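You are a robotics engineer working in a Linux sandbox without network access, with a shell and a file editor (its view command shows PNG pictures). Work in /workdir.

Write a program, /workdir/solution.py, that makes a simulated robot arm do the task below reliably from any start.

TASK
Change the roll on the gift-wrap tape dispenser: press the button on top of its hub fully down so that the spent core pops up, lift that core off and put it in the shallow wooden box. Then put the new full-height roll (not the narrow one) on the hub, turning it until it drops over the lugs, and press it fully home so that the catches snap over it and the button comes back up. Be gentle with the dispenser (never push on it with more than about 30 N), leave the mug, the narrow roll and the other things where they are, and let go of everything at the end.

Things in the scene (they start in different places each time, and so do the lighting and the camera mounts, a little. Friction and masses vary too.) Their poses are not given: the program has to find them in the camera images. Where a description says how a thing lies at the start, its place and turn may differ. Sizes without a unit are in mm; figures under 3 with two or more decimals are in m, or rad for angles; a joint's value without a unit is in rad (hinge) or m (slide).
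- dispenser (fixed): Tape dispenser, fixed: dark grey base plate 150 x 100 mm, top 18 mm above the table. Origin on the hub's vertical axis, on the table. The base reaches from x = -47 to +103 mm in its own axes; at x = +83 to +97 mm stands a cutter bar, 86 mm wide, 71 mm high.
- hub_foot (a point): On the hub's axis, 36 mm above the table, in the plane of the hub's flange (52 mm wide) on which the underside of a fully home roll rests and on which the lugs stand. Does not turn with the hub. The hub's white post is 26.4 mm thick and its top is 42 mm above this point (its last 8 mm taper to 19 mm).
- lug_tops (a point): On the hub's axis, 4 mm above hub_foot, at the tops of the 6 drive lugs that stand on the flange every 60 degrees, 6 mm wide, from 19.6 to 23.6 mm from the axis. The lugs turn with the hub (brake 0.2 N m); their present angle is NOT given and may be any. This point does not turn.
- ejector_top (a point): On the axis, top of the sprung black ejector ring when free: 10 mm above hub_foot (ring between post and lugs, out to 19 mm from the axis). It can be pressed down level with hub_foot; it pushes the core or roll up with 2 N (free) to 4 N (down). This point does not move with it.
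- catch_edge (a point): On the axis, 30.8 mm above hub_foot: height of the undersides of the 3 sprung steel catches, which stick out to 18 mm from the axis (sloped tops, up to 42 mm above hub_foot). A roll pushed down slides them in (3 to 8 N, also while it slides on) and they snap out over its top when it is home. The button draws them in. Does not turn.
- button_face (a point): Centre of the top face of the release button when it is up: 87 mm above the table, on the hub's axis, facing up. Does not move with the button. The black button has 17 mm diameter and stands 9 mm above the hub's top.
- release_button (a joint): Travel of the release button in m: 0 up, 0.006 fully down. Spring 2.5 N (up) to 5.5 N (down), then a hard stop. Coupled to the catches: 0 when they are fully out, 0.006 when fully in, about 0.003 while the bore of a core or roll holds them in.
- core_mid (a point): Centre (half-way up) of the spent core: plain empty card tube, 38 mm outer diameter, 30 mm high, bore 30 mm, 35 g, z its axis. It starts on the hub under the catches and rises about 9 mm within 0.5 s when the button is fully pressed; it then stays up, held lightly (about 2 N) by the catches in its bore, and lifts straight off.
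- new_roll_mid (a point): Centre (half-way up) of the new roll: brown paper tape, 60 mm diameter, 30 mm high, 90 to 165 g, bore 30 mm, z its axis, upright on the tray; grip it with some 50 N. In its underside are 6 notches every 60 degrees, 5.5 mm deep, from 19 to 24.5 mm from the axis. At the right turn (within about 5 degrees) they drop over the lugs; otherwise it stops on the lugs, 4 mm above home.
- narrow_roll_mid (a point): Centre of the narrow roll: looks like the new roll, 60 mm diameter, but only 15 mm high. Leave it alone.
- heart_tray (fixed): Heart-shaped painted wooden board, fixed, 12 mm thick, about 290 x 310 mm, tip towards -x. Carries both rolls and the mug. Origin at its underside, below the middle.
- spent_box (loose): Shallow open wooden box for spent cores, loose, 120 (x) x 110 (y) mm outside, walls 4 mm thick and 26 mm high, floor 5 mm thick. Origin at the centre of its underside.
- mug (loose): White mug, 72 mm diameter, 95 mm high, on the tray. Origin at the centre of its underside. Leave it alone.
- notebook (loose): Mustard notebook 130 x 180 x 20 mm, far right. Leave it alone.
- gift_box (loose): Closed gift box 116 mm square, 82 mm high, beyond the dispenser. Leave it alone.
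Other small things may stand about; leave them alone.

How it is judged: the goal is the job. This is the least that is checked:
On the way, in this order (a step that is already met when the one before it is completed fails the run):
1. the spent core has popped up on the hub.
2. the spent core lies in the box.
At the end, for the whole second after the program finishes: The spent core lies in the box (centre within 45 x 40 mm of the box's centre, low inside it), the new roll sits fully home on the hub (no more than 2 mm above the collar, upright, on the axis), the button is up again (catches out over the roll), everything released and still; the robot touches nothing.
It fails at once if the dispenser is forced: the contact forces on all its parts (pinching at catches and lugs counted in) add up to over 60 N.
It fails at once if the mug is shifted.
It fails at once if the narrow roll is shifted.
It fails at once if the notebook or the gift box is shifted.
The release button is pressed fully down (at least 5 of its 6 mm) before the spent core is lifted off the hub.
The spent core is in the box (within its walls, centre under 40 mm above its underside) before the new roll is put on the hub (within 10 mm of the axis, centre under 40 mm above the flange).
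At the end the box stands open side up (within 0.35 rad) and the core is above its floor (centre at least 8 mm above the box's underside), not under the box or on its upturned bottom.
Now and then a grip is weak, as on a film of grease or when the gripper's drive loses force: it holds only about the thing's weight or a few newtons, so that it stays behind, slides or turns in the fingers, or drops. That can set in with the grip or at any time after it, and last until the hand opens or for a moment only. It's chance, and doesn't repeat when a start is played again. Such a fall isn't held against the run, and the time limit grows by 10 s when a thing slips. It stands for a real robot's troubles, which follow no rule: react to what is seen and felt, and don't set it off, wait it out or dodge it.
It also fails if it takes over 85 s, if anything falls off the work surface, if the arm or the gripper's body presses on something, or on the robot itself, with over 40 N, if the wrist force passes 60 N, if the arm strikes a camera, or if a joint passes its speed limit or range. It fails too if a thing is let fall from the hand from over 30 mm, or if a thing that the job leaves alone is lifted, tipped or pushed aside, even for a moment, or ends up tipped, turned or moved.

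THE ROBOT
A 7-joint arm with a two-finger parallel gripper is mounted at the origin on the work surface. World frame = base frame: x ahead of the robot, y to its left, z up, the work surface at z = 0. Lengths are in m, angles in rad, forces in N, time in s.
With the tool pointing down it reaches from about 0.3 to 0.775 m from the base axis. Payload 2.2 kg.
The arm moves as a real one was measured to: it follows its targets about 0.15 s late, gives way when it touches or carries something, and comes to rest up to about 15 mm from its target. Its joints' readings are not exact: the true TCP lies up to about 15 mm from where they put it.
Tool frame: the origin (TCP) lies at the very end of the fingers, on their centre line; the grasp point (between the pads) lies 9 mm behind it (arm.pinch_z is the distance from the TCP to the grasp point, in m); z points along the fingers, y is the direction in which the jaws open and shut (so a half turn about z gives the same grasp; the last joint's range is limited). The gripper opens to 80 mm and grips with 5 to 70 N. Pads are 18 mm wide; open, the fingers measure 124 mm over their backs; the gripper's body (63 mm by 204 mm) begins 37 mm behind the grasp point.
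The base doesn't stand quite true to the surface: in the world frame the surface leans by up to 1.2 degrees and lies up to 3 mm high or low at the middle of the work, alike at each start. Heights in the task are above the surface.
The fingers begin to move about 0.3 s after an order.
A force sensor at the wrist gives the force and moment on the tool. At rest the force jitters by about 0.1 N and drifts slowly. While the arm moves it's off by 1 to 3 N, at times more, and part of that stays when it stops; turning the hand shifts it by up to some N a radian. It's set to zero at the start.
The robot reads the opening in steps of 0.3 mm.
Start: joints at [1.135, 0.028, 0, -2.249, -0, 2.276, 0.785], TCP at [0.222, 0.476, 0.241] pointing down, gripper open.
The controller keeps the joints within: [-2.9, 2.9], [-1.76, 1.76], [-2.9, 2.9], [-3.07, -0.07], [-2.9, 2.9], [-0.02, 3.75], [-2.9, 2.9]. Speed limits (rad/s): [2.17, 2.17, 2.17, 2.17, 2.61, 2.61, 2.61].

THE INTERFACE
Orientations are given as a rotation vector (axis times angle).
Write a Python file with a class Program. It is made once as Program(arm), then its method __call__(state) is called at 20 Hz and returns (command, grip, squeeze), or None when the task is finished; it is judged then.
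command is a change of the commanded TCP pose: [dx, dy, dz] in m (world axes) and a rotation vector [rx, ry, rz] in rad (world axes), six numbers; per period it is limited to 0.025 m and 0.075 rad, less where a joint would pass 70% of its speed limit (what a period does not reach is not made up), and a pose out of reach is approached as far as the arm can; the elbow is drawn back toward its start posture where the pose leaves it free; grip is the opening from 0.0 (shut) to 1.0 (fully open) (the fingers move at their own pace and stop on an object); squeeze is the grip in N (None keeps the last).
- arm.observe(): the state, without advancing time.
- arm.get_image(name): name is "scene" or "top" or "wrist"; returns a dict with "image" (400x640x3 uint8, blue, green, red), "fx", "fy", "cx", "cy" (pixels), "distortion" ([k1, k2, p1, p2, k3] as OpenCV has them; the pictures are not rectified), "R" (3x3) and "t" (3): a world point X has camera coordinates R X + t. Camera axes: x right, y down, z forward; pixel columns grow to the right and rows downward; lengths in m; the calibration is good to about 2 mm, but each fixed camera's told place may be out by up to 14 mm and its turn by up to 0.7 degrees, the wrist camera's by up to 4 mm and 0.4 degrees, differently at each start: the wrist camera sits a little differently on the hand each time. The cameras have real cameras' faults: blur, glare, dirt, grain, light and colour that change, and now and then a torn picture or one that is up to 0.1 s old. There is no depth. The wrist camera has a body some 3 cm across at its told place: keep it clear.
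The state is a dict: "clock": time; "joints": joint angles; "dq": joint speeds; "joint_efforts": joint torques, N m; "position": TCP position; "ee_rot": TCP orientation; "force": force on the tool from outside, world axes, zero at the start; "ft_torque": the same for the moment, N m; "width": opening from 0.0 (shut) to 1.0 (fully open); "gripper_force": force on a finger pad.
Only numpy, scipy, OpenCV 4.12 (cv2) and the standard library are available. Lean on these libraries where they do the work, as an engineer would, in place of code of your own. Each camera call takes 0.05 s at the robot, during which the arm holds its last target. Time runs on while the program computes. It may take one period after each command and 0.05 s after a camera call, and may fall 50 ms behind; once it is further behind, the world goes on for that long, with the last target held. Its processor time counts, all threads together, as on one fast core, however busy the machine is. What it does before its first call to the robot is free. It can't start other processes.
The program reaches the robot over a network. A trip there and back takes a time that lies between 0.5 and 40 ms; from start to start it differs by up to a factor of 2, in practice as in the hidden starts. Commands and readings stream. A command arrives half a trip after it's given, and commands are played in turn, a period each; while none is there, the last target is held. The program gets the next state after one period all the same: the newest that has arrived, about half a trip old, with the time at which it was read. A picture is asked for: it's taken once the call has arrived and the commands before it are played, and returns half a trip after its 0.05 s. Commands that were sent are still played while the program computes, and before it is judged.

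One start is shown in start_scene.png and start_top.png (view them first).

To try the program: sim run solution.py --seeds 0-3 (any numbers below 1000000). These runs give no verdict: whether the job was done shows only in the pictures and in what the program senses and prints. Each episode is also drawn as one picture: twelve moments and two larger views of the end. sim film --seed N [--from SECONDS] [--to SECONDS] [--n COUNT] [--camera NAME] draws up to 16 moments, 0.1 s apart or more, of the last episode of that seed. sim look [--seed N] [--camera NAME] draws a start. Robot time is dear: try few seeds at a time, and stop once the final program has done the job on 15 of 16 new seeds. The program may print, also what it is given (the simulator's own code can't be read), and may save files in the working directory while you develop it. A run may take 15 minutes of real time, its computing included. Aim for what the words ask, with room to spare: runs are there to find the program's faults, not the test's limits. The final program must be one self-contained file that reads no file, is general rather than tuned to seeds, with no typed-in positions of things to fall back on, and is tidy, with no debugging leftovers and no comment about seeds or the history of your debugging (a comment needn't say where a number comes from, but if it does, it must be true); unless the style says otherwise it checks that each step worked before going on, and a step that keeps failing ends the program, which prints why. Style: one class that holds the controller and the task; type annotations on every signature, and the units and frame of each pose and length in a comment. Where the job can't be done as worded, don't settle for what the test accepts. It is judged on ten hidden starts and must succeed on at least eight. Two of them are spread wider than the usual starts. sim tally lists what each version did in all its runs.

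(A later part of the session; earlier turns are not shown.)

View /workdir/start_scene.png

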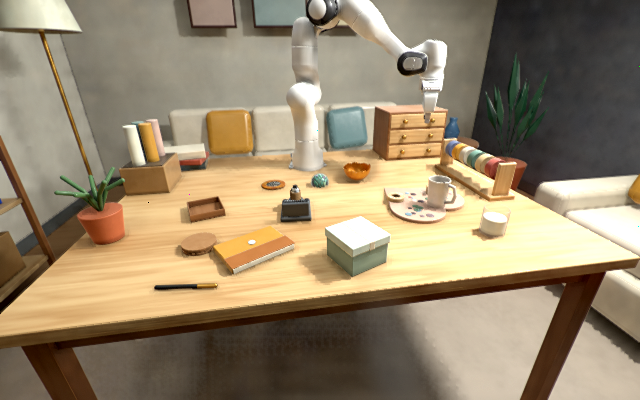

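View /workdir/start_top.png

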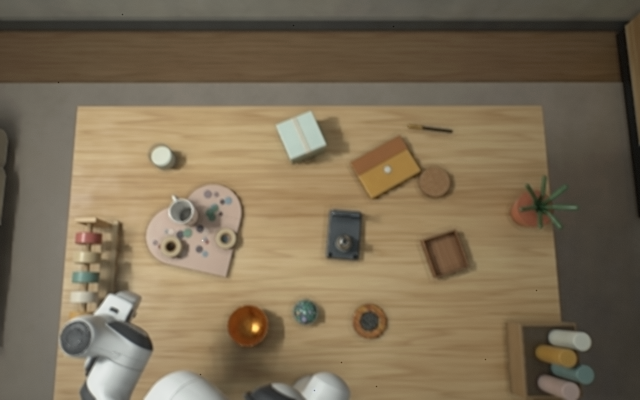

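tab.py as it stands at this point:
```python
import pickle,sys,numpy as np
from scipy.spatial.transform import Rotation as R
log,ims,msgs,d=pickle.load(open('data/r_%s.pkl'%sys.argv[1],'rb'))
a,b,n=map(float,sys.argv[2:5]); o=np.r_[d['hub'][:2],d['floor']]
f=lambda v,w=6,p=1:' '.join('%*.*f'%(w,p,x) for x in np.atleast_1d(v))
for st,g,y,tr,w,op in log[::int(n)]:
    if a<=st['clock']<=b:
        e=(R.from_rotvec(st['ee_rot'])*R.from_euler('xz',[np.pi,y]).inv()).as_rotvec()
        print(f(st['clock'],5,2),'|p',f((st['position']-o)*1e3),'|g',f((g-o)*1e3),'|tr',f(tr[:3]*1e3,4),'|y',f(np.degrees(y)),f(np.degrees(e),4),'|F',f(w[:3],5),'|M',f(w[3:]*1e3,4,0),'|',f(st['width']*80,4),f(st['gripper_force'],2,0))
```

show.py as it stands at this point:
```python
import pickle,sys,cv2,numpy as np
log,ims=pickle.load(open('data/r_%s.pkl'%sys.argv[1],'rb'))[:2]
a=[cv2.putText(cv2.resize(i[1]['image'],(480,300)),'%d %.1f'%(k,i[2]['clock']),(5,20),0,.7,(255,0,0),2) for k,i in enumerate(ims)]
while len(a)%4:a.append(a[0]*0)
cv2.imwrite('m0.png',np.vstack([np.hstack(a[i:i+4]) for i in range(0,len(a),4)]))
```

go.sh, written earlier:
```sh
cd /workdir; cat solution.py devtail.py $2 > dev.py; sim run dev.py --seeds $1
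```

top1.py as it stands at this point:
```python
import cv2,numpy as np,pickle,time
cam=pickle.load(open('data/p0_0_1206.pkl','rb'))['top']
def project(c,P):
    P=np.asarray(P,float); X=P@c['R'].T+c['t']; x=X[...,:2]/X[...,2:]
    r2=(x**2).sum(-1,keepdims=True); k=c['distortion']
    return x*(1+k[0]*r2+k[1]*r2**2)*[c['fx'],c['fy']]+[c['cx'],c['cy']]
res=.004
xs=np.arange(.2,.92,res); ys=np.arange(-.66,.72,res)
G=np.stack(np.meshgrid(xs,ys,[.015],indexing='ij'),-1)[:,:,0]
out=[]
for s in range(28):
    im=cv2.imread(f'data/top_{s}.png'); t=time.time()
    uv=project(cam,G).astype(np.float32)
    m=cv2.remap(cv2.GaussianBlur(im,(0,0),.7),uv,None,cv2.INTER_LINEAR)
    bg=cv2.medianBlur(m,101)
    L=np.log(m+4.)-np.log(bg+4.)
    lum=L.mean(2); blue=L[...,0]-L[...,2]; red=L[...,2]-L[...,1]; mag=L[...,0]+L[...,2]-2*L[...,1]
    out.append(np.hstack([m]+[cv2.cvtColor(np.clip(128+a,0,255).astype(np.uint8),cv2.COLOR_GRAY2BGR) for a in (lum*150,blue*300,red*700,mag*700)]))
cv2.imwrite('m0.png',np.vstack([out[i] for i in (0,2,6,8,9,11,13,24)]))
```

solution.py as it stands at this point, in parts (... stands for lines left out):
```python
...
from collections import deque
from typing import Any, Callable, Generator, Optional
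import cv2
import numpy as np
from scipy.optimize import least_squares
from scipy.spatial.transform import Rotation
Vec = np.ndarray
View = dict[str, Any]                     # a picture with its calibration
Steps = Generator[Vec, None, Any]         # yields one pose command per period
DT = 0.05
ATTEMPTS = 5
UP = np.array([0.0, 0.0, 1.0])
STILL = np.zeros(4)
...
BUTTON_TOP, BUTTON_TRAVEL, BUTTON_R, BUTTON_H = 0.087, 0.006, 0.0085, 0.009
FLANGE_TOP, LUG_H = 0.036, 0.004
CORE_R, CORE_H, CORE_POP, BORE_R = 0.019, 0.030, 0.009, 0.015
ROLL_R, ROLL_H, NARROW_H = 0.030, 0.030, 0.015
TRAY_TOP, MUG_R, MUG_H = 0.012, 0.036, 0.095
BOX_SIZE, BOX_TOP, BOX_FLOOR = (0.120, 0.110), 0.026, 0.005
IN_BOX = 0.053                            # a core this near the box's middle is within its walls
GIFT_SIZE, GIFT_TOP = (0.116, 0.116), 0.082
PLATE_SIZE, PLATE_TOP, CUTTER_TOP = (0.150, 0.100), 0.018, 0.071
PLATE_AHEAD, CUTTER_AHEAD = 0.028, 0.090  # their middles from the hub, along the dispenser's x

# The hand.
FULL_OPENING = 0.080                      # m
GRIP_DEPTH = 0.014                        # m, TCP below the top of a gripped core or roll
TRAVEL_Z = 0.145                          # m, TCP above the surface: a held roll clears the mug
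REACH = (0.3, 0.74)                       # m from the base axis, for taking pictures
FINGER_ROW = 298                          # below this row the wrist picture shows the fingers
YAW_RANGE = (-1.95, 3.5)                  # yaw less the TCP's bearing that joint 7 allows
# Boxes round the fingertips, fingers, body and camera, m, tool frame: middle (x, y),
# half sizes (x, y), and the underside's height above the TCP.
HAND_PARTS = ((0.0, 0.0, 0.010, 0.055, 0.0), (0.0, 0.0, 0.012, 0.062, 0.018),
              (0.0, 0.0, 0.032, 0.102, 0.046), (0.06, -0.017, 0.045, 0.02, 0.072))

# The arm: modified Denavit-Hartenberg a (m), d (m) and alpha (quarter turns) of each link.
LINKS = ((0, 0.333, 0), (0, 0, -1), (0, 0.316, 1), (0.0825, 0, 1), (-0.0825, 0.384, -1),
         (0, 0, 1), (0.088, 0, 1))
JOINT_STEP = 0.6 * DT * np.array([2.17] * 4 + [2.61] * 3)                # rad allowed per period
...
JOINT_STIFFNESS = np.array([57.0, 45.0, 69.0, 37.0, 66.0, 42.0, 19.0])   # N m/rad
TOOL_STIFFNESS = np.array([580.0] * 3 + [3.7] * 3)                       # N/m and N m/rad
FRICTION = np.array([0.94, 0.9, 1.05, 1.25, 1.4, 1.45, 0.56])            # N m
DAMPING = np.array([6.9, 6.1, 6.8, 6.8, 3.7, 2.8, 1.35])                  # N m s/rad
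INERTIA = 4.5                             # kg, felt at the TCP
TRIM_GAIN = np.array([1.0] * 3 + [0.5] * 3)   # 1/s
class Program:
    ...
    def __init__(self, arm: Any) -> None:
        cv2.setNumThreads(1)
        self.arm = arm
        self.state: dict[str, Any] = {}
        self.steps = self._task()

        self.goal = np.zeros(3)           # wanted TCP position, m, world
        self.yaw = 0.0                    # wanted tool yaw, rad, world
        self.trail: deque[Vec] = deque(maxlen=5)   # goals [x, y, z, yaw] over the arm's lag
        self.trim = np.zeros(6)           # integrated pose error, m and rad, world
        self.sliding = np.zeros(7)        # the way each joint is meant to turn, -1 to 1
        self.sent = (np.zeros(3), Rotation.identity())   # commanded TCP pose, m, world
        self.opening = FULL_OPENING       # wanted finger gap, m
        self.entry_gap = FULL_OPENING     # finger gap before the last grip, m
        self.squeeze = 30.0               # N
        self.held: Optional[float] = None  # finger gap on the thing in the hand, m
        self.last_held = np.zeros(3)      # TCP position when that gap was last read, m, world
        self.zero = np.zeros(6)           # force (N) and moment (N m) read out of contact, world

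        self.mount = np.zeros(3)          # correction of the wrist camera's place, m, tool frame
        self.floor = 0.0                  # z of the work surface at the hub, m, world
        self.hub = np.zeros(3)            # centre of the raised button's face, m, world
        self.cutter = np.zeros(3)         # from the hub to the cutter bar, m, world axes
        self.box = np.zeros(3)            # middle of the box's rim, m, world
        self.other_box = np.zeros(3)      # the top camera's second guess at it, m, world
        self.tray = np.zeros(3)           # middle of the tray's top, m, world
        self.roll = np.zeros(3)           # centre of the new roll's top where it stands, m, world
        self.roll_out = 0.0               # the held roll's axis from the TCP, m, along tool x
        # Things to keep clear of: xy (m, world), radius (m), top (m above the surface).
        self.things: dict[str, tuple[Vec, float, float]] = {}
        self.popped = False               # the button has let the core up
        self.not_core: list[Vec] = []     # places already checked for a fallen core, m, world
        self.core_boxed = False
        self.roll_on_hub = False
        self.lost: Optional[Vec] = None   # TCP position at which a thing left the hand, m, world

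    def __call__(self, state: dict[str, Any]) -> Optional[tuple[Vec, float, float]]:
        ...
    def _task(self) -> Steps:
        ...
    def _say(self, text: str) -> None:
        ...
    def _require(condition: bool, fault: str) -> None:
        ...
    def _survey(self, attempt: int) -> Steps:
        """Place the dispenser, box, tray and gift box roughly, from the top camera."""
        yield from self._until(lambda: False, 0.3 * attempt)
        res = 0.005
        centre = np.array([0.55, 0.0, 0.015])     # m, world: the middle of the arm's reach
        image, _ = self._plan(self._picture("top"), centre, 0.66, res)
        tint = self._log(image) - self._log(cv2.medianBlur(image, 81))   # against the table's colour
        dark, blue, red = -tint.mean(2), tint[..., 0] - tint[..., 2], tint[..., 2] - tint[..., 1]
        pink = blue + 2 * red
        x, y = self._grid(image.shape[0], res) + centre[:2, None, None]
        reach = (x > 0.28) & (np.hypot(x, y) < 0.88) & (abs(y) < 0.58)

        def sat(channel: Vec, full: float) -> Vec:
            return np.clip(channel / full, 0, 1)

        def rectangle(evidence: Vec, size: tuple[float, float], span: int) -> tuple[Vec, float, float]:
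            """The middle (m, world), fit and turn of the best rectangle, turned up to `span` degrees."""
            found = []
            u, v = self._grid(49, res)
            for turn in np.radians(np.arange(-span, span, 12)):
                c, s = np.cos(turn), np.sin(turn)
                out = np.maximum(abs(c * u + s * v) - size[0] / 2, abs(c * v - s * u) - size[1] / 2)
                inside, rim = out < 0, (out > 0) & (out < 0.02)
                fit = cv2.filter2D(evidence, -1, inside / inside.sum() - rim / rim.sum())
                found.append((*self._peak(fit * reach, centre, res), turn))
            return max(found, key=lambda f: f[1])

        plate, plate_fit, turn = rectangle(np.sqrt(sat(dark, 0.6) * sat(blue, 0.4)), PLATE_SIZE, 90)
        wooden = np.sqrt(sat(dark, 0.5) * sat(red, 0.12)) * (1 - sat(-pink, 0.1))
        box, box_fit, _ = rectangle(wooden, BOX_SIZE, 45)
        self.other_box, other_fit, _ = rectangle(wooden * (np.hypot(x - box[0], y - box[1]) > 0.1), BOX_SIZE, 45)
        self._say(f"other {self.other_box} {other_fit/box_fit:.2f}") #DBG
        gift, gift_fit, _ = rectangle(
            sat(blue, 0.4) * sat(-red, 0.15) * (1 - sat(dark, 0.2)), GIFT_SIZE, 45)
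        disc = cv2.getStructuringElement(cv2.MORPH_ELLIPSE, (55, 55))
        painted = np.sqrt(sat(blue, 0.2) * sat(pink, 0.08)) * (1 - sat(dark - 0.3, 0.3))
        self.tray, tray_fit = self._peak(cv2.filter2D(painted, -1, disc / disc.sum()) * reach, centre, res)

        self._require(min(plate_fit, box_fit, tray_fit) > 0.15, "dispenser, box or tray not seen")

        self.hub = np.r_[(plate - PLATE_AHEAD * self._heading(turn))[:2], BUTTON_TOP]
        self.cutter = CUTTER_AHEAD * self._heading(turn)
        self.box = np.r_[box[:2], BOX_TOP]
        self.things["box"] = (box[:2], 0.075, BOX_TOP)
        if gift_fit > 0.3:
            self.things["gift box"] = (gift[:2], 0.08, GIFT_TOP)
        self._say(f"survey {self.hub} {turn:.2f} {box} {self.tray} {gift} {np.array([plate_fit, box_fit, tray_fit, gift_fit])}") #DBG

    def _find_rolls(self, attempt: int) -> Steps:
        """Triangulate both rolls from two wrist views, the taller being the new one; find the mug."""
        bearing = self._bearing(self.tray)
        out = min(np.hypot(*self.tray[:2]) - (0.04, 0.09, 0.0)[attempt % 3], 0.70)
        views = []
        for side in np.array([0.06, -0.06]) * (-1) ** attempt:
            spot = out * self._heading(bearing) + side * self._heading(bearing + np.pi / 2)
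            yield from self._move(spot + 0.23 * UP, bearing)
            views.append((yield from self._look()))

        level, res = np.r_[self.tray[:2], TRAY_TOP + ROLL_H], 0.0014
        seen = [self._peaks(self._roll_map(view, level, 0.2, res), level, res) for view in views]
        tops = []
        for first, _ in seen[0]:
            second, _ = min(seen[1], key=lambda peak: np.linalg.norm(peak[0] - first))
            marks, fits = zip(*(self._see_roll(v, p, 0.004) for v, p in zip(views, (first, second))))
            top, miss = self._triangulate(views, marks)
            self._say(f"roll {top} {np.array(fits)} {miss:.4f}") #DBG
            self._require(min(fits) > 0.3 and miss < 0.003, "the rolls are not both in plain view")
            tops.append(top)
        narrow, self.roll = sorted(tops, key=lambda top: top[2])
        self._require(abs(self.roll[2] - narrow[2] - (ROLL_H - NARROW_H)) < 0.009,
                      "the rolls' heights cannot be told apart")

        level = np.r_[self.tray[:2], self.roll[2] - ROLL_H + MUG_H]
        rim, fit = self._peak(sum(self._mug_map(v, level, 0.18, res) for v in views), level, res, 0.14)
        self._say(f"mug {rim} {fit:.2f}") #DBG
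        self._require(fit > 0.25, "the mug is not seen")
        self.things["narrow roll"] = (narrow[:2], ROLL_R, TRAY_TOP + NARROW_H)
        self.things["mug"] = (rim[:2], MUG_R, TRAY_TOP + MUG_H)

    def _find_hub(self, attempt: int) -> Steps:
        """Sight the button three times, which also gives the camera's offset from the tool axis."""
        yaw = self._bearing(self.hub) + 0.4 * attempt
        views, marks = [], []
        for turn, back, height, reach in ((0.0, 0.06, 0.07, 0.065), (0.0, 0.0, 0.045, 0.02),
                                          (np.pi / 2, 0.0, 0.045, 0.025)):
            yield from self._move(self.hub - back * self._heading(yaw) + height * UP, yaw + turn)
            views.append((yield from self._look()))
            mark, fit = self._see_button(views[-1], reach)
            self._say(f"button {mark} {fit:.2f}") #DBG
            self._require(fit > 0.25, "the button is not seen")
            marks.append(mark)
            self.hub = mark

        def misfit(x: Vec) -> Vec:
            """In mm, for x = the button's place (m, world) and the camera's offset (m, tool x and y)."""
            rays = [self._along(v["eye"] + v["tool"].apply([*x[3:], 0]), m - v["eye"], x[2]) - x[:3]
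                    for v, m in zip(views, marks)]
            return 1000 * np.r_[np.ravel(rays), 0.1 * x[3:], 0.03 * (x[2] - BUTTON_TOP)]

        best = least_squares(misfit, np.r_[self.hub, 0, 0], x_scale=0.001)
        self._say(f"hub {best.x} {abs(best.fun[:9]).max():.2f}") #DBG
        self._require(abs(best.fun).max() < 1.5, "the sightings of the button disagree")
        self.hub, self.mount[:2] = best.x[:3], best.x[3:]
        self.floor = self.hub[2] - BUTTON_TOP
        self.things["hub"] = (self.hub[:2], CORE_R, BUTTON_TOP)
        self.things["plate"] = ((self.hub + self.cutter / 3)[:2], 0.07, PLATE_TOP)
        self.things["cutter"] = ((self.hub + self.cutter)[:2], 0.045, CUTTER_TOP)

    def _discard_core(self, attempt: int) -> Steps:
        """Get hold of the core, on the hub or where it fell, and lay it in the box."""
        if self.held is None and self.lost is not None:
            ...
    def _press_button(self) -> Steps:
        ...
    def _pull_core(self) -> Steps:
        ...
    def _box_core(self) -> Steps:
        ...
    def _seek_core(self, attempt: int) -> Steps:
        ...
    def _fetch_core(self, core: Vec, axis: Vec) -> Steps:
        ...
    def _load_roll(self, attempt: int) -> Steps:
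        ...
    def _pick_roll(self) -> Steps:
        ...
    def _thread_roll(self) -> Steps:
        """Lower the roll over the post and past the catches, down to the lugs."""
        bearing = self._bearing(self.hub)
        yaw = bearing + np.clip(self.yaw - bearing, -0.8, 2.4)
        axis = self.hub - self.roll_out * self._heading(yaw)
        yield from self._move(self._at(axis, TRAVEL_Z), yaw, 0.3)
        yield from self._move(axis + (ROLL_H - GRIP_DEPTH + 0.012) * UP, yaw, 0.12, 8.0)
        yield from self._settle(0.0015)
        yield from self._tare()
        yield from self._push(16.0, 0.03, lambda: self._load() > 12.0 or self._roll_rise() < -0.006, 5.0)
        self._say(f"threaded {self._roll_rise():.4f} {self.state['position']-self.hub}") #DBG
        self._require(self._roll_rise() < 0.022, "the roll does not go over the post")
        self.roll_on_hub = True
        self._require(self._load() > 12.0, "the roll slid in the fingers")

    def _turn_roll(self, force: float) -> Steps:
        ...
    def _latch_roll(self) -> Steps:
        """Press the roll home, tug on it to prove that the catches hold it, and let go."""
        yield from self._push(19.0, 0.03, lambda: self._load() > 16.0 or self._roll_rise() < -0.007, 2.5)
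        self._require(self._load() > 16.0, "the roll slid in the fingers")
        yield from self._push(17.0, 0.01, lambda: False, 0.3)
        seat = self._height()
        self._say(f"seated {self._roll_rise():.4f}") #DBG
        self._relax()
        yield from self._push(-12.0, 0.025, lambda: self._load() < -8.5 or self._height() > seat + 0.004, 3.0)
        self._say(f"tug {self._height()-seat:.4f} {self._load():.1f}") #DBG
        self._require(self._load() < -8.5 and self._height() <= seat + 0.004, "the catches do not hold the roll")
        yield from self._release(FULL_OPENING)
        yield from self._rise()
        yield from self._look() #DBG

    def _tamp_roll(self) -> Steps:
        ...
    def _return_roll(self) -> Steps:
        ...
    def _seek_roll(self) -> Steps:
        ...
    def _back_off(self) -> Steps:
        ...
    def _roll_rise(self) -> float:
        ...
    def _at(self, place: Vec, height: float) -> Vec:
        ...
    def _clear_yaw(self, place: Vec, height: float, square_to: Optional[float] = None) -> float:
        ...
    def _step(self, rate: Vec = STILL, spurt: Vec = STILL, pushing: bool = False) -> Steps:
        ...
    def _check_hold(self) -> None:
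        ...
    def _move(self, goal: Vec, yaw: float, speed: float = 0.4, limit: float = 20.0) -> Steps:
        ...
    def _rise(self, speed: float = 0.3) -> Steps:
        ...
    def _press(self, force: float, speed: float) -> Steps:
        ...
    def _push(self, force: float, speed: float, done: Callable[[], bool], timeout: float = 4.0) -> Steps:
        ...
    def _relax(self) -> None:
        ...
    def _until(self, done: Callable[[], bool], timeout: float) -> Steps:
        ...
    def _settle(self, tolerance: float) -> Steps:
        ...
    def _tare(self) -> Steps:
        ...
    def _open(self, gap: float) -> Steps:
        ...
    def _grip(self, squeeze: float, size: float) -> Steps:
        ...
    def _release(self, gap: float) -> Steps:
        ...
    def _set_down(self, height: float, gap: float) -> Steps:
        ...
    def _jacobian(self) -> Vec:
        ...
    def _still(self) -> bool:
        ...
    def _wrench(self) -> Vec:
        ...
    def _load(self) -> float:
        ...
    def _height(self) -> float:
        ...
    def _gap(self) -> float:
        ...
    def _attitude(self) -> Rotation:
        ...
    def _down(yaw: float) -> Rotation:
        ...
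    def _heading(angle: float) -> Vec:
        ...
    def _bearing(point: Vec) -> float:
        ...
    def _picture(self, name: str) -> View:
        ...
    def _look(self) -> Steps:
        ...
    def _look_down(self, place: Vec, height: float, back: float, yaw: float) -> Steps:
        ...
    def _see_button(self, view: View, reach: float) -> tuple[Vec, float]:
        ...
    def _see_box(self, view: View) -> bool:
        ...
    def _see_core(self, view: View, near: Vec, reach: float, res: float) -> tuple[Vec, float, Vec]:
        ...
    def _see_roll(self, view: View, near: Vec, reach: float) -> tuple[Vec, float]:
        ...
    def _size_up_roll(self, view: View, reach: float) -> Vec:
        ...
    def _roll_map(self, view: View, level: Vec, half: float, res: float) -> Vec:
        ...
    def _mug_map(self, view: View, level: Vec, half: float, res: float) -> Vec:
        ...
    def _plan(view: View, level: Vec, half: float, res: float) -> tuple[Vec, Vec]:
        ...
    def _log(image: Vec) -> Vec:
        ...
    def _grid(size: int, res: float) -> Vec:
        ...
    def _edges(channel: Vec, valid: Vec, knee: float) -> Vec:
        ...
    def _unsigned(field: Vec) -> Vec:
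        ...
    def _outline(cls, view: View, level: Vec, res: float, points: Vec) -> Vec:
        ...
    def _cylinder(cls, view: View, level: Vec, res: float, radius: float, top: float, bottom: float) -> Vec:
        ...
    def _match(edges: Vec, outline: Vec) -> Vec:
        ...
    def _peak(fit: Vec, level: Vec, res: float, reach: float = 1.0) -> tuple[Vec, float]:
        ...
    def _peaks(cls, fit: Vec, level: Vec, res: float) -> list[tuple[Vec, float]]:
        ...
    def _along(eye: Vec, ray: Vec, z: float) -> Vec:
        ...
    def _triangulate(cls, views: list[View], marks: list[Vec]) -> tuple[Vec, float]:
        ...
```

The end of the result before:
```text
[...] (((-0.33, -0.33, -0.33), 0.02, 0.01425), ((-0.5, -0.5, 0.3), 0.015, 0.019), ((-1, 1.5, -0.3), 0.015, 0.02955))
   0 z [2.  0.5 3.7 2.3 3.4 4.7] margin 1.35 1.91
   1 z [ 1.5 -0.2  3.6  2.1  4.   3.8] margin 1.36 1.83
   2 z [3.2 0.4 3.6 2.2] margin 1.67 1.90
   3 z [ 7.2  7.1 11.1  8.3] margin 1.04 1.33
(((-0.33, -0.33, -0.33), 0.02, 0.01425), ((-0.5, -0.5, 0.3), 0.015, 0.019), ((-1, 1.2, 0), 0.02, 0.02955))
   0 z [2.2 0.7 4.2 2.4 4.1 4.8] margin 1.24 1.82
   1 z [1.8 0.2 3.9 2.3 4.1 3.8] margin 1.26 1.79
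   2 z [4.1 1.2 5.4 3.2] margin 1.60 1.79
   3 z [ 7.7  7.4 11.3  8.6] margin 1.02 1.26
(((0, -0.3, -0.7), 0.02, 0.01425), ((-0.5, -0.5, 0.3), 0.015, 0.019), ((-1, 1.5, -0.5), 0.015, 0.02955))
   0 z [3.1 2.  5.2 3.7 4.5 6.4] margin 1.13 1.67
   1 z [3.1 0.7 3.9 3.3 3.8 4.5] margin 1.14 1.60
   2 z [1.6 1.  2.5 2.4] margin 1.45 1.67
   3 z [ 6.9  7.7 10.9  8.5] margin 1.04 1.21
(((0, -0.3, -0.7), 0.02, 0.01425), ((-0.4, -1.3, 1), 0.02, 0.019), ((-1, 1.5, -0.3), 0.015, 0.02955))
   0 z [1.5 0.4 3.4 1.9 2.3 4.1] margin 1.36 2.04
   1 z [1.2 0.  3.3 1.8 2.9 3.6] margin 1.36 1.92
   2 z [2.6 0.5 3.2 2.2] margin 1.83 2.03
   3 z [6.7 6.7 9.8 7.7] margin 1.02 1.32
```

```bash
cd /workdir; sed -i 's/min(fits) > 0.3 and/min(fits) > 0.25 and/; s/        if fit < 0.3:\n            self.lost = self.roll/X/' solution.py; time sh go.sh 100-107 | grep -v 'survey\|button \[\|other\|drawn'
```

```text
seed 100: ran (43.63 s, 0.07 s of it while the program computed)
  peaks (forces smoothed over 0.04 s; joint_speed as a share of its limit): {'wrist_N': 19.4, 'joint_speed': 0.54}
  printed:
      4.9 s  roll [0.6445 0.3246 0.0325] [0.6639 0.6358] 0.0009
      4.9 s  roll [0.6305 0.219  0.0501] [0.4393 0.614 ] 0.0011
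      4.9 s  mug [0.7496 0.2594 0.1151] 0.74
     11.2 s  hub [ 0.5764 -0.0676  0.0921  0.0022  0.0004] 0.64
     14.2 s  pressed 0.0014 0.0063 15.1
     17.6 s  grip 0.0366 30.0 [ 0.1221 -0.2098 -0.22  ]
     19.3 s  room 0.0350 yaw 1.43
     20.9 s  box [ 0.5234 -0.405   0.0325] 0.68
     23.8 s  down -0.0021
     25.4 s  in box [-0.0007  0.0013 -0.007 ] 0.46
     25.4 s  room 0.0328 yaw 0.93
     28.0 s  roll [0.6334 0.2211 0.053 ] h 0.0466 0.68 0.69
     30.1 s  roll [0.6329 0.2235 0.0528] h 0.0463 0.57 0.58
     32.3 s  grip 0.0582 50.0 [ 0.2709  0.0711 -0.1582]
     38.7 s  threaded 0.0053 [-0.0001  0.0007 -0.0297]
     39.4 s  turned -0.30 drop 0.0037 drag 0
     40.1 s  seated 0.0013
     40.6 s  tug 0.0019 -9.5
     42.3 s  done: the core is in the box and the new roll is latched
    PID 32261
seed 101: ran (45.64 s, 0.09 s of it while the program computed)
  peaks (forces smoothed over 0.04 s; joint_speed as a share of its limit): {'wrist_N': 20.11, 'joint_speed': 0.63}
  printed:
      5.1 s  roll [0.5882 0.2229 0.0334] [0.6503 0.6436] 0.0005
      5.1 s  roll [0.6198 0.1293 0.0511] [0.5606 0.6249] 0.0005
      5.1 s  mug [0.7014 0.1738 0.1161] 1.06
     11.9 s  hub [ 0.4501 -0.1554  0.0937  0.0012  0.0001] 0.14
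     14.9 s  pressed 0.0002 0.0057 13.7
     18.3 s  grip 0.0366 30.0 [ 0.056  -0.1291 -0.0982]
     20.1 s  room 0.0350 yaw 1.22
     21.7 s  box [ 0.5719 -0.4259  0.0329] 0.74
     24.6 s  down -0.0035
     26.3 s  in box [-0.0009 -0.001  -0.007 ] 0.69
     26.3 s  room 0.0139 yaw 3.16
     29.9 s  roll [0.6213 0.1312 0.051 ] h 0.0441 0.73 0.73
     31.7 s  roll [0.6203 0.1323 0.0521] h 0.0452 0.66 0.66
     33.7 s  grip 0.0585 50.0 [-0.4406 -0.1225  1.3429]
     40.6 s  threaded 0.0005 [ 0.0011  0.0002 -0.0345]
     41.4 s  turned -0.32 drop -0.0001 drag 5
     42.1 s  seated 0.0004
     42.6 s  tug 0.0016 -8.6
     44.3 s  done: the core is in the box and the new roll is latched
    PID 32262
seed 102: ran (46.28 s, 0.12 s of it while the program computed)
  peaks (forces smoothed over 0.04 s; joint_speed as a share of its limit): {'wrist_N': 20.25, 'joint_speed': 0.58}
  printed:
      4.3 s  roll [0.6008 0.3493 0.0309] [0.6792 0.6587] 0.0005
      4.3 s  roll [0.6653 0.1724 0.0505] [0.5026 0.5819] 0.0008
      4.3 s  mug [0.6909 0.2687 0.1155] 1.06
     10.2 s  hub [ 0.4948  0.0607  0.0913 -0.0017  0.0012] 0.05
     13.1 s  pressed 0.0039 0.0058 12.8
     16.5 s  grip 0.0366 30.0 [ 0.1502  0.2    -0.2769]
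     18.2 s  room 0.0350 yaw 1.72
     19.8 s  box [ 0.4923 -0.2197  0.0341] 0.70
     22.8 s  down -0.0042
     24.5 s  in box [ 0.0008  0.0017 -0.007 ] 0.65
     24.5 s  room 0.0262 yaw -1.50
     30.1 s  roll [0.6644 0.1722 0.0524] h 0.0442 0.69 0.70
     32.2 s  roll [0.6649 0.1725 0.0514] h 0.0432 0.65 0.65
     34.2 s  grip 0.0582 50.0 [ 0.1413 -0.1539  0.7086]
     41.1 s  threaded 0.0003 [ 0.0008  0.0004 -0.0347]
     42.0 s  turned 0.38 drop -0.0002 drag 5
     42.7 s  seated 0.0000
     43.2 s  tug 0.0017 -9.2
     44.9 s  done: the core is in the box and the new roll is latched
    PID 32263
seed 103: ran (47.03 s, 0.07 s of it while the program computed)
  peaks (forces smoothed over 0.04 s; joint_speed as a share of its limit): {'wrist_N': 17.7, 'joint_speed': 0.56}
  printed:
      4.2 s  roll [0.57   0.3392 0.0355] [0.7191 0.7233] 0.0008
      4.2 s  roll [0.6379 0.1827 0.053 ] [0.5181 0.5823] 0.0011
      4.2 s  mug [0.6803 0.2782 0.118 ] 0.95
     12.3 s  hub [ 0.4018 -0.1492  0.0904  0.0032 -0.0014] 0.54
     15.1 s  pressed 0.0039 0.0058 12.0
     18.5 s  grip 0.0366 30.0 [-0.2712  0.1332  0.2872]
     20.2 s  room 0.0350 yaw 1.28
     21.7 s  box [ 0.3744 -0.4468  0.0333] 0.75
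     24.6 s  down -0.0028
     26.2 s  in box [ 0.0009  0.001  -0.007 ] 0.77
     26.2 s  room 0.0107 yaw 1.83
     30.1 s  roll [0.6405 0.1876 0.0533] h 0.0460 0.74 0.74
     31.9 s  roll [0.6391 0.1908 0.0553] h 0.0480 0.65 0.66
     33.9 s  grip 0.0582 50.0 [ 0.0303  0.3741 -0.2336]
     41.0 s  threaded 0.0069 [ 0.0006 -0.0002 -0.0281]
     43.4 s  turned -0.96 drop 0.0031 drag 0
     43.8 s  seated 0.0032
     44.0 s  tug 0.0015 -10.2
     45.7 s  done: the core is in the box and the new roll is latched
    PID 32265
seed 104: ran (53.16 s, 0.05 s of it while the program computed)
  peaks (forces smoothed over 0.04 s; joint_speed as a share of its limit): {'wrist_N': 18.18, 'joint_speed': 0.55}
  printed:
      3.9 s  roll [0.5485 0.3982 0.0519] [0.5955 0.6462] 0.0005
      3.9 s  roll [0.5403 0.2608 0.0386] [0.6058 0.5573] 0.0006
      3.9 s  mug [0.6336 0.3476 0.1169] 0.97
     10.8 s  hub [ 0.5287 -0.0668  0.0928  0.0021  0.0013] 0.18
     13.7 s  pressed 0.0010 0.0058 14.0
     17.1 s  grip 0.0366 30.0 [ 0.2576 -0.124  -0.2182]
     18.8 s  room 0.0350 yaw 1.47
     20.4 s  box [ 0.4958 -0.3395  0.0328] 0.71
     23.2 s  down -0.0002
     24.9 s  in box [-0.0003 -0.0006 -0.007 ] 0.61
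     24.9 s  room 0.0310 yaw 2.58
     29.0 s  roll [0.5485 0.4007 0.056 ] h 0.0492 0.66 0.68
     31.5 s  roll [0.5471 0.4019 0.056 ] h 0.0492 0.65 0.66
     33.7 s  grip 0.0592 4.8 [-0.2383  0.2181  0.0262]
     33.7 s  load the roll: the grip is weak
     35.4 s  room 0.0323 yaw 2.58
     36.4 s  roll [0.5481 0.4006 0.0566] h 0.0498 0.68 0.68
     38.1 s  roll [0.547  0.4015 0.0565] h 0.0497 0.64 0.64
     40.1 s  grip 0.0585 37.7 [ 0.0245 -0.1784  0.2659]
     48.3 s  threaded -0.0002 [ 0.002   0.0003 -0.0352]
     49.0 s  turned -0.28 drop -0.0003 drag 5
     49.9 s  seated -0.0004
     50.1 s  tug 0.0017 -9.3
     51.8 s  done: the core is in the box and the new roll is latched
    PID 2706
seed 105: ran (45.67 s, 0.11 s of it while the program computed)
  peaks (forces smoothed over 0.04 s; joint_speed as a share of its limit): {'wrist_N': 19.56, 'joint_speed': 0.56}
  printed:
      5.6 s  roll [0.6242 0.2132 0.0475] [0.678  0.6969] 0.0005
      5.6 s  roll [0.6092 0.0742 0.035 ] [0.6148 0.6591] 0.0006
      5.6 s  mug [0.7071 0.1547 0.1125] 1.20
     11.4 s  hub [ 0.4778 -0.0894  0.0927 -0.0009 -0.0026] 0.16
     14.4 s  pressed 0.0013 0.0056 13.7
     17.9 s  grip 0.0366 30.0 [-0.0311 -0.0096 -0.2336]
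     19.6 s  room 0.0350 yaw 1.46
     21.1 s  box [ 0.4841 -0.2866  0.033 ] 0.73
     23.9 s  down -0.0034
     25.7 s  in box [ 0.0009  0.0014 -0.007 ] 0.70
     25.7 s  room 0.0335 yaw 2.53
     29.0 s  roll [0.6229 0.2179 0.0513] h 0.0442 0.74 0.76
     30.8 s  roll [0.622  0.2198 0.052 ] h 0.0450 0.66 0.67
     32.8 s  grip 0.0585 50.0 [0.0296 0.4427 0.1756]
     39.4 s  threaded 0.0035 [ 0.0014 -0.     -0.0315]
     41.4 s  turned -0.82 drop 0.0032 drag 0
     42.1 s  seated -0.0005
     42.6 s  tug 0.0017 -9.6
     44.3 s  done: the core is in the box and the new roll is latched
    PID 2842
seed 106: ran (45.06 s, 0.09 s of it while the program computed)
  peaks (forces smoothed over 0.04 s; joint_speed as a share of its limit): {'wrist_N': 17.15, 'joint_speed': 0.53}
  printed:
      3.1 s  roll [0.4652 0.2568 0.0368] [0.6873 0.7099] 0.0007
      3.1 s  roll [0.4529 0.3509 0.0517] [0.6124 0.6371] 0.0007
      3.1 s  mug [0.5504 0.3389 0.1167] 1.18
      9.4 s  hub [ 0.6016 -0.0102  0.0931 -0.0003 -0.0001] 0.52
     12.3 s  pressed 0.0008 0.0059 13.5
     15.8 s  grip 0.0366 30.0 [-0.0364  0.2262 -0.2315]
     17.4 s  room 0.0350 yaw 1.55
     19.2 s  box [ 0.431  -0.3352  0.0328] 0.76
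     22.0 s  down -0.0017
     23.7 s  in box [ 0.0003  0.0006 -0.007 ] 0.64
     23.7 s  room 0.0221 yaw 2.61
     27.6 s  roll [0.4521 0.3515 0.0555] h 0.0486 0.73 0.74
     29.4 s  roll [0.452  0.3525 0.0545] h 0.0477 0.67 0.67
     31.4 s  grip 0.0585 50.0 [-0.3254 -0.3952  1.6796]
     38.9 s  threaded 0.0023 [ 0.0019  0.0006 -0.0327]
     40.8 s  turned -0.76 drop 0.0034 drag 0
     41.5 s  seated -0.0018
     42.0 s  tug 0.0020 -9.1
     43.7 s  done: the core is in the box and the new roll is latched
    PID 3035
seed 107: ran (45.24 s, 0.12 s of it while the program computed)
  peaks (forces smoothed over 0.04 s; joint_speed as a share of its limit): {'wrist_N': 20.28, 'joint_speed': 0.56}
  printed:
      5.2 s  roll [0.5057 0.2672 0.0321] [0.6608 0.581 ] 0.0002
      5.2 s  roll [0.5355 0.1036 0.0475] [0.6043 0.6596] 0.0004
      5.2 s  mug [0.6052 0.1854 0.1125] 1.08
     11.4 s  hub [ 0.4711 -0.0563  0.0913 -0.0003 -0.0007] 0.42
     14.3 s  pressed 0.0030 0.0054 12.5
     17.7 s  grip 0.0366 30.0 [ 0.4449 -0.1866  0.0683]
     19.5 s  room 0.0350 yaw 1.43
     22.1 s  box [ 0.471  -0.3652  0.0333] 0.78
     25.4 s  down -0.0035
     27.1 s  in box [-0.0028 -0.0001 -0.007 ] 0.76
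     27.1 s  room 0.0196 yaw 1.44
     29.1 s  roll [0.5352 0.1041 0.0503] h 0.0430 0.63 0.64
     30.9 s  roll [0.5353 0.1059 0.0508] h 0.0435 0.63 0.63
     33.0 s  grip 0.0585 39.3 [-0.0631 -0.1505 -0.4036]
     38.9 s  threaded 0.0005 [ 0.0004 -0.0007 -0.0345]
     41.2 s  turned -0.92 drop 0.0029 drag 0
     41.9 s  seated -0.0037
     42.1 s  tug 0.0017 -8.7
     43.9 s  done: the core is in the box and the new roll is latched
    PID 3060
8 run

real	6m26.215s
user	0m0.056s
sys	0m0.045s
```

```bash
cd /workdir; sim film --seed 103 --from 32 --to 34.5 --n 4 --camera top; sim film --seed 101 --from 32 --to 34.5 --n 4 --camera scene; ls -t pics | head -12; python3 tab.py 3060 32.4 33.4 1 | cut -c1-6,120-; python3 - <<'E'
import pickle,numpy as np
np.set_printoptions(precision=3)
for p in (32262,32265,3060): print(pickle.load(open('data/r_%d.pkl'%p,'rb'))[3]['things'])
E
python3 show.py 32265
```

View /workdir/m0.png

```text
picture: /workdir/pics/part_0_103.png
picture: /workdir/pics/part_1_101.png
part_1_101.png
part_0_103.png
film_32_107.png
film_32_106.png
film_32_105.png
film_32_104.png
film_32_103.png
film_32_102.png
film_32_101.png
film_32_100.png
film_24_5.png
film_24_4.png
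32.40 |M   15  -19  -15 | 80.1  0
32.45 |M   11   -7    5 | 79.2  0
32.50 |M    1   -5   -6 | 76.0  0
32.55 |M    7   -2   18 | 71.6  0
32.60 |M  -18  -19   12 | 66.8  0
32.65 |M   -2   -9    2 | 62.0  0
32.70 |M  -44   11    7 | 58.5 50
32.75 |M  -11  -22    3 | 58.5 50
32.80 |M  -34   -9   -3 | 58.5 50
32.85 |M  -35  -25   -9 | 58.5 44
32.90 |M  -20  -25  -18 | 58.5 40
32.95 |M  -54  -18   -2 | 58.5 39
33.00 |M  -87    4   -6 | 58.5 39
33.05 |M  -84   81    1 | 58.5 39
33.10 |M  -36   35  -15 | 58.5 39
33.15 |M   -2    7   11 | 58.5 39
33.20 |M    9   40   11 | 58.5 39
33.25 |M    8    8    8 | 58.5 39
33.30 |M    0   -5   11 | 58.5 39
33.35 |M   23   21    8 | 58.5 39
33.40 |M    5   12    5 | 58.5 39
{'box': (array([ 0.572, -0.426]), 0.075, 0.026), 'gift box': (array([ 0.712, -0.098]), 0.08, 0.082), 'narrow roll': (array([0.588, 0.223]), 0.03, 0.027), 'mug': (array([0.701, 0.174]), 0.036, 0.107), 'hub': (array([ 0.45 , -0.155]), 0.019, 0.087), 'plate': (array([ 0.48 , -0.159]), 0.07, 0.018), 'cutter': (array([ 0.54 , -0.165]), 0.045, 0.071)}
{'box': (array([ 0.374, -0.447]), 0.075, 0.026), 'gift box': (array([0.783, 0.096]), 0.08, 0.082), 'narrow roll': (array([0.57 , 0.339]), 0.03, 0.027), 'mug': (array([0.68 , 0.278]), 0.036, 0.107), 'hub': (array([ 0.402, -0.149]), 0.019, 0.087), 'plate': (array([ 0.432, -0.146]), 0.07, 0.018), 'cutter': (array([ 0.491, -0.14 ]), 0.045, 0.071)}
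{'box': (array([ 0.471, -0.365]), 0.075, 0.026), 'gift box': (array([0.752, 0.024]), 0.08, 0.082), 'narrow roll': (array([0.506, 0.267]), 0.03, 0.027), 'mug': (array([0.605, 0.185]), 0.036, 0.107), 'hub': (array([ 0.471, -0.056]), 0.019, 0.087), 'plate': (array([ 0.501, -0.053]), 0.07, 0.018), 'cutter': (array([ 0.561, -0.047]), 0.045, 0.071)}
```

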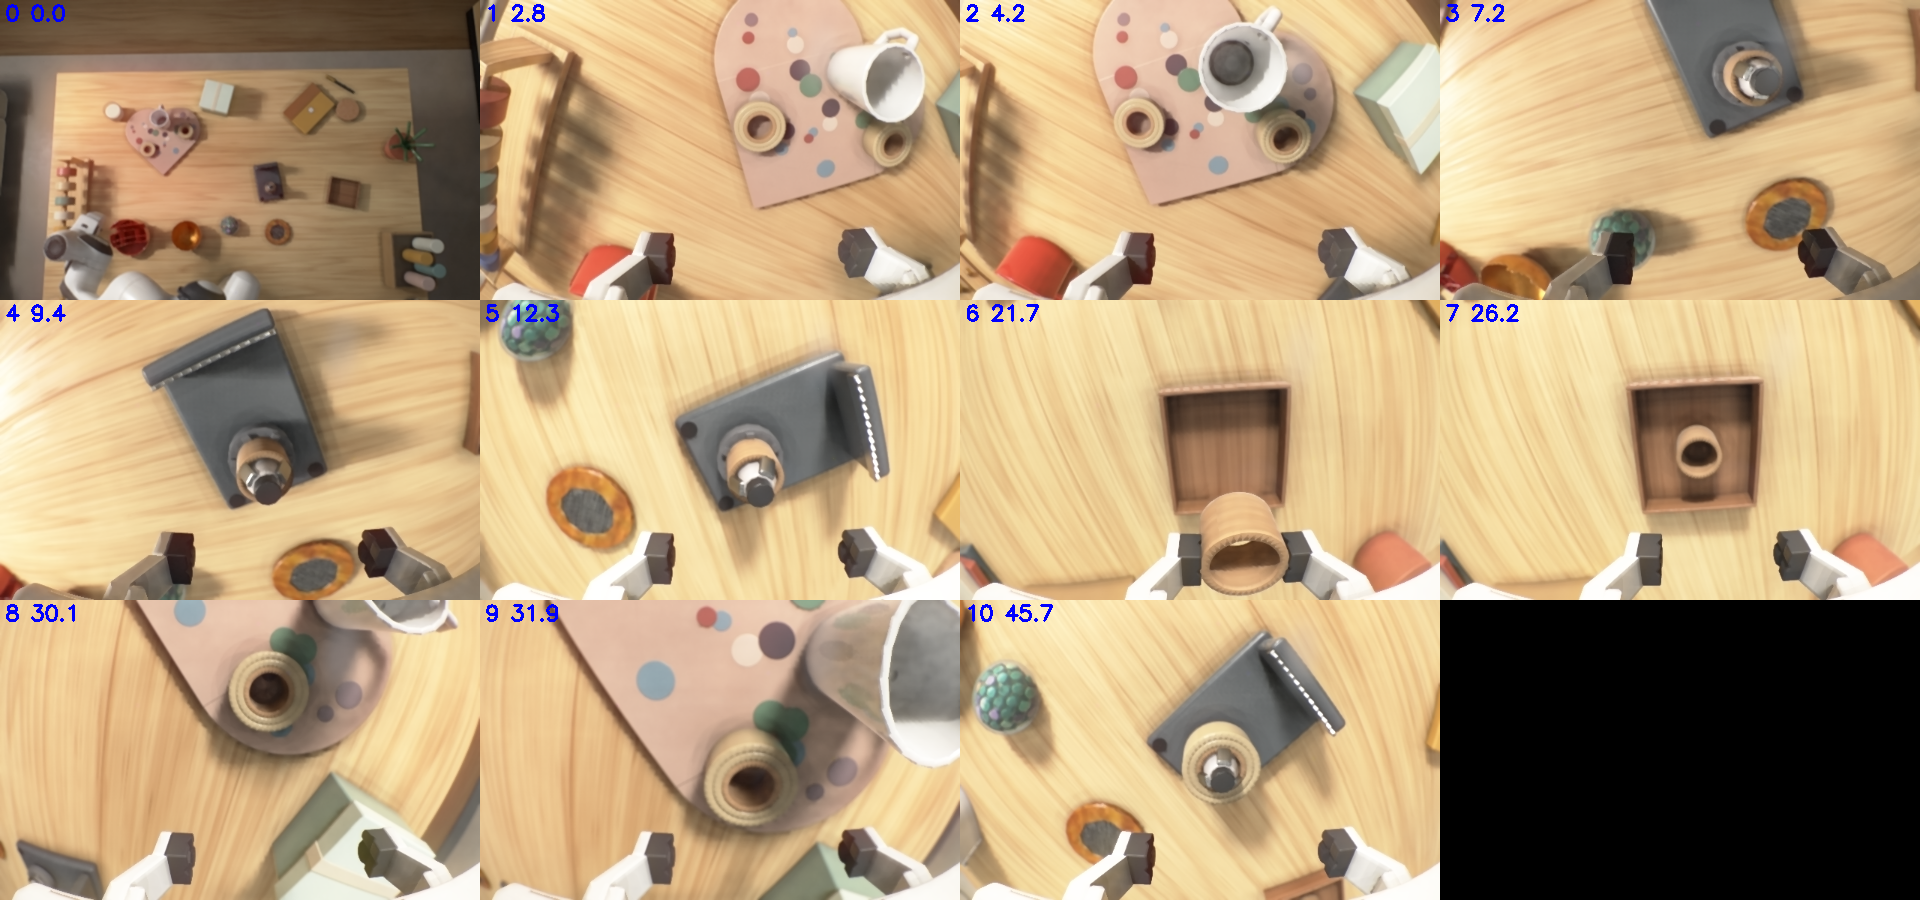

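```bash
cd /workdir; python3 - <<'E'
s=open('solution.py').read()
def rep(a,b):
    global s
    assert s.count(a)==1,(a,s.count(a)); s=s.replace(a,b)
rep('''        image, _ = self._plan(self._picture("top"), centre, 0.66, res)
''','''        view = self._picture("top")
        image, _ = self._plan(view, centre, 0.66, res)
''')
rep('''        gift, gift_fit, _ = rectangle(
            sat(blue, 0.4) * sat(-red, 0.15) * (1 - sat(dark, 0.2)), GIFT_SIZE, 45)
''','''        minty = np.sqrt(sat(blue, 0.25) * sat(-red, 0.08)) * (1 - sat(dark, 0.2))
        gift, gift_fit, gift_turn = rectangle(minty, GIFT_SIZE, 45)
''')
rep('''            self.things["gift box"] = (gift[:2], 0.08, GIFT_TOP)
''','''            lid = self._along(view["eye"], gift - view["eye"], GIFT_TOP)
            self.things["gift box"] = (lid[:2], 0.065, GIFT_TOP)
            for k in range(4):
                corner = lid + 0.058 * self._heading(gift_turn + (k + 0.5) * np.pi / 2)
                self.things[f"gift box corner {k}"] = (corner[:2], 0.028, GIFT_TOP)
        self.plate_seen = self.hub.copy()
''')
rep('''        self.floor = self.hub[2] - BUTTON_TOP
        self.things["hub"]''','''        self.floor = self.hub[2] - BUTTON_TOP
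        # What only the top camera has seen is off by about as much as the hub was.
        slip = (self.hub - self.rough_hub) * [1, 1, 0]
        self.box, self.other_box = self.box + slip, self.other_box + slip
        for name, (centre, radius, top) in self.things.items():
            if "box" in name:
                self.things[name] = (centre + slip[:2], radius, top)
        self.things["hub"]''')
rep("        self.plate_seen = self.hub.copy()\n","")
rep("        self.hub = np.r_[(plate","        self.hub = self.rough_hub = np.r_[(plate")
rep("        self.cutter = np.zeros(3) ","        self.rough_hub = np.zeros(3)      # the same as the top camera put it, m, world\n        self.cutter = np.zeros(3) ")
rep("(-1.95, 3.5) ","(-2.0, 3.58) ")
rep("self._load() > 16.0 or self._roll_rise() < -0.007","self._load() > 16.0 or self._roll_rise() < -0.008")
rep("self._load() > 12.0 or self._roll_rise() < -0.006","self._load() > 12.0 or self._roll_rise() < -0.007")
open('solution.py','w').write(s)
E
python3 - <<'E'
import pickle,glob,numpy as np,cv2,solution as S
from scipy.spatial.transform import Rotation as R
np.set_printoptions(precision=3,suppress=True,linewidth=200)
class A: pass
cam=pickle.load(open('data/p0_0_1206.pkl','rb'))['top']
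for s in range(28):
    a=A(); a.get_image=lambda n:dict(cam,image=cv2.imread(f'data/top_{s}.png')); p=S.Program(a); p.state=dict(ee_rot=[3.14,0,0],clock=0); o=[]; p._say=o.append
    list(p._survey(0)); print(s,o[0][-4:],o[1].split('] [',2)[2])
for pid in (32261,32262,32263,32265,2706,2842,3035,3060,27369,27373):
    log,ims,msgs,d=pickle.load(open('data/r_%d.pkl'%pid,'rb'))
    q7=np.array([l[0]['joints'][6] for l in log]); rel=np.array([l[2]-np.arctan2(l[1][1],l[1][0]) for l in log]); k=abs(q7).argmax()
    a=A(); a.get_image=lambda n:ims[0][1]; p=S.Program(a); p.state=dict(ee_rot=[3.14,0,0],clock=0); o=[]; p._say=o.append; list(p._survey(0))
    sl=(d['hub']-p.hub)[:2]; p.things={**d['things'],**{n:(c+sl,r,t) for n,(c,r,t) in p.things.items() if 'gift' in n}}; p.yaw=1.4
    g=[l[0] for l in log if l[0]['gripper_force']>45][0]['position']; p._clear_yaw(g,.028)
    print(pid,'q7 %.2f rel %.2f'%(q7[k],rel[k]),o[-1],[m for t,m in msgs if 'room' in m][1],'box err',(p.box-d['box'])[:2],(p.box-d['box'])[:2]+sl)
E
```

```text
0 0.48 0.786 0.061 0.015] [0.759 0.689 0.672 0.692]
1 0.45 0.763 0.071 0.015] [0.795 0.658 0.577 0.819]
2 0.33 0.774 0.012 0.015] [0.774 0.642 0.662 0.765]
3 0.87  0.793 -0.026  0.015] [0.791 0.48  0.511 0.757]
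4 0.69  0.764 -0.105  0.015] [0.744 0.565 0.648 0.778]
5 0.47 0.778 0.059 0.015] [0.724 0.57  0.505 0.737]
6 0.35 0.819 0.055 0.015] [0.78  0.659 0.555 0.553]
7 0.49  0.788 -0.007  0.015] [0.801 0.637 0.597 0.769]
8 0.56 0.769 0.022 0.015] [0.844 0.707 0.502 0.589]
9 0.86 0.835 0.091 0.015] [0.671 0.552 0.514 0.419]
10 0.41 0.803 0.057 0.015] [0.756 0.602 0.658 0.633]
11 0.70  0.802 -0.005  0.015] [0.722 0.472 0.392 0.498]
12 0.37  0.793 -0.007  0.015] [0.741 0.575 0.64  0.7  ]
13 0.45 0.765 0.046 0.015] [0.731 0.594 0.593 0.694]
14 0.44 0.837 0.035 0.015] [0.7   0.671 0.613 0.698]
15 0.45 0.77  0.006 0.015] [0.706 0.599 0.678 0.734]
16 0.42 0.74  0.029 0.015] [0.616 0.569 0.698 0.762]
17 0.55 0.748 0.002 0.015] [0.73  0.452 0.616 0.593]
18 0.61 0.819 0.026 0.015] [0.71  0.546 0.68  0.699]
19 0.38 0.786 0.049 0.015] [0.746 0.586 0.646 0.71 ]
20 0.46 0.792 0.033 0.015] [0.679 0.603 0.48  0.707]
21 0.40 0.807 0.014 0.015] [0.747 0.599 0.581 0.749]
22 0.33 0.839 0.038 0.015] [0.659 0.594 0.451 0.555]
23 0.56  0.825 -0.013  0.015] [0.746 0.595 0.703 0.76 ]
24 0.33 0.801 0.012 0.015] [0.772 0.652 0.655 0.701]
25 0.43 0.77  0.061 0.015] [0.785 0.529 0.431 0.768]
26 0.37 0.792 0.012 0.015] [0.772 0.652 0.641 0.71 ]
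27 0.48 0.846 0.033 0.015] [0.724 0.672 0.633 0.608]
32261 q7 -1.39 rel 2.13 room 0.0350 yaw 3.83 room 0.0328 yaw 0.93 box err [-0.007 -0.004] [0.001 0.013]
32262 q7 -2.15 rel 2.95 room 0.0128 yaw 3.21 room 0.0139 yaw 3.16 box err [0.    0.008] [-0.     0.008]
32263 q7 2.57 rel -1.82 room 0.0307 yaw -1.70 room 0.0262 yaw -1.50 box err [0.016 0.017] [0.005 0.004]
32265 q7 -1.42 rel 2.10 room 0.0220 yaw -1.56 room 0.0107 yaw 1.83 box err [0.007 0.036] [0.006 0.001]
2706 q7 -1.66 rel 2.40 room 0.0325 yaw 2.58 room 0.0310 yaw 2.58 box err [-0.01  0.02] [0.009 0.008]
2842 q7 -1.64 rel 2.40 room 0.0350 yaw 2.34 room 0.0335 yaw 2.53 box err [0.017 0.02 ] [ 0.002 -0.003]
3035 q7 -1.67 rel 2.40 room 0.0227 yaw 2.61 room 0.0221 yaw 2.61 box err [0.005 0.004] [0.004 0.003]
3060 q7 -1.40 rel 2.14 room 0.0191 yaw 1.49 room 0.0196 yaw 1.44 box err [-0.001 -0.011] [0.002 0.005]
27369 q7 -2.65 rel 3.45 room 0.0350 yaw 3.82 room 0.0350 yaw 3.67 box err [0.017 0.012] [0.004 0.006]
27373 q7 -2.60 rel 3.39 room 0.0350 yaw 3.53 room 0.0350 yaw 3.53 box err [-0.012  0.011] [0.004 0.006]
```

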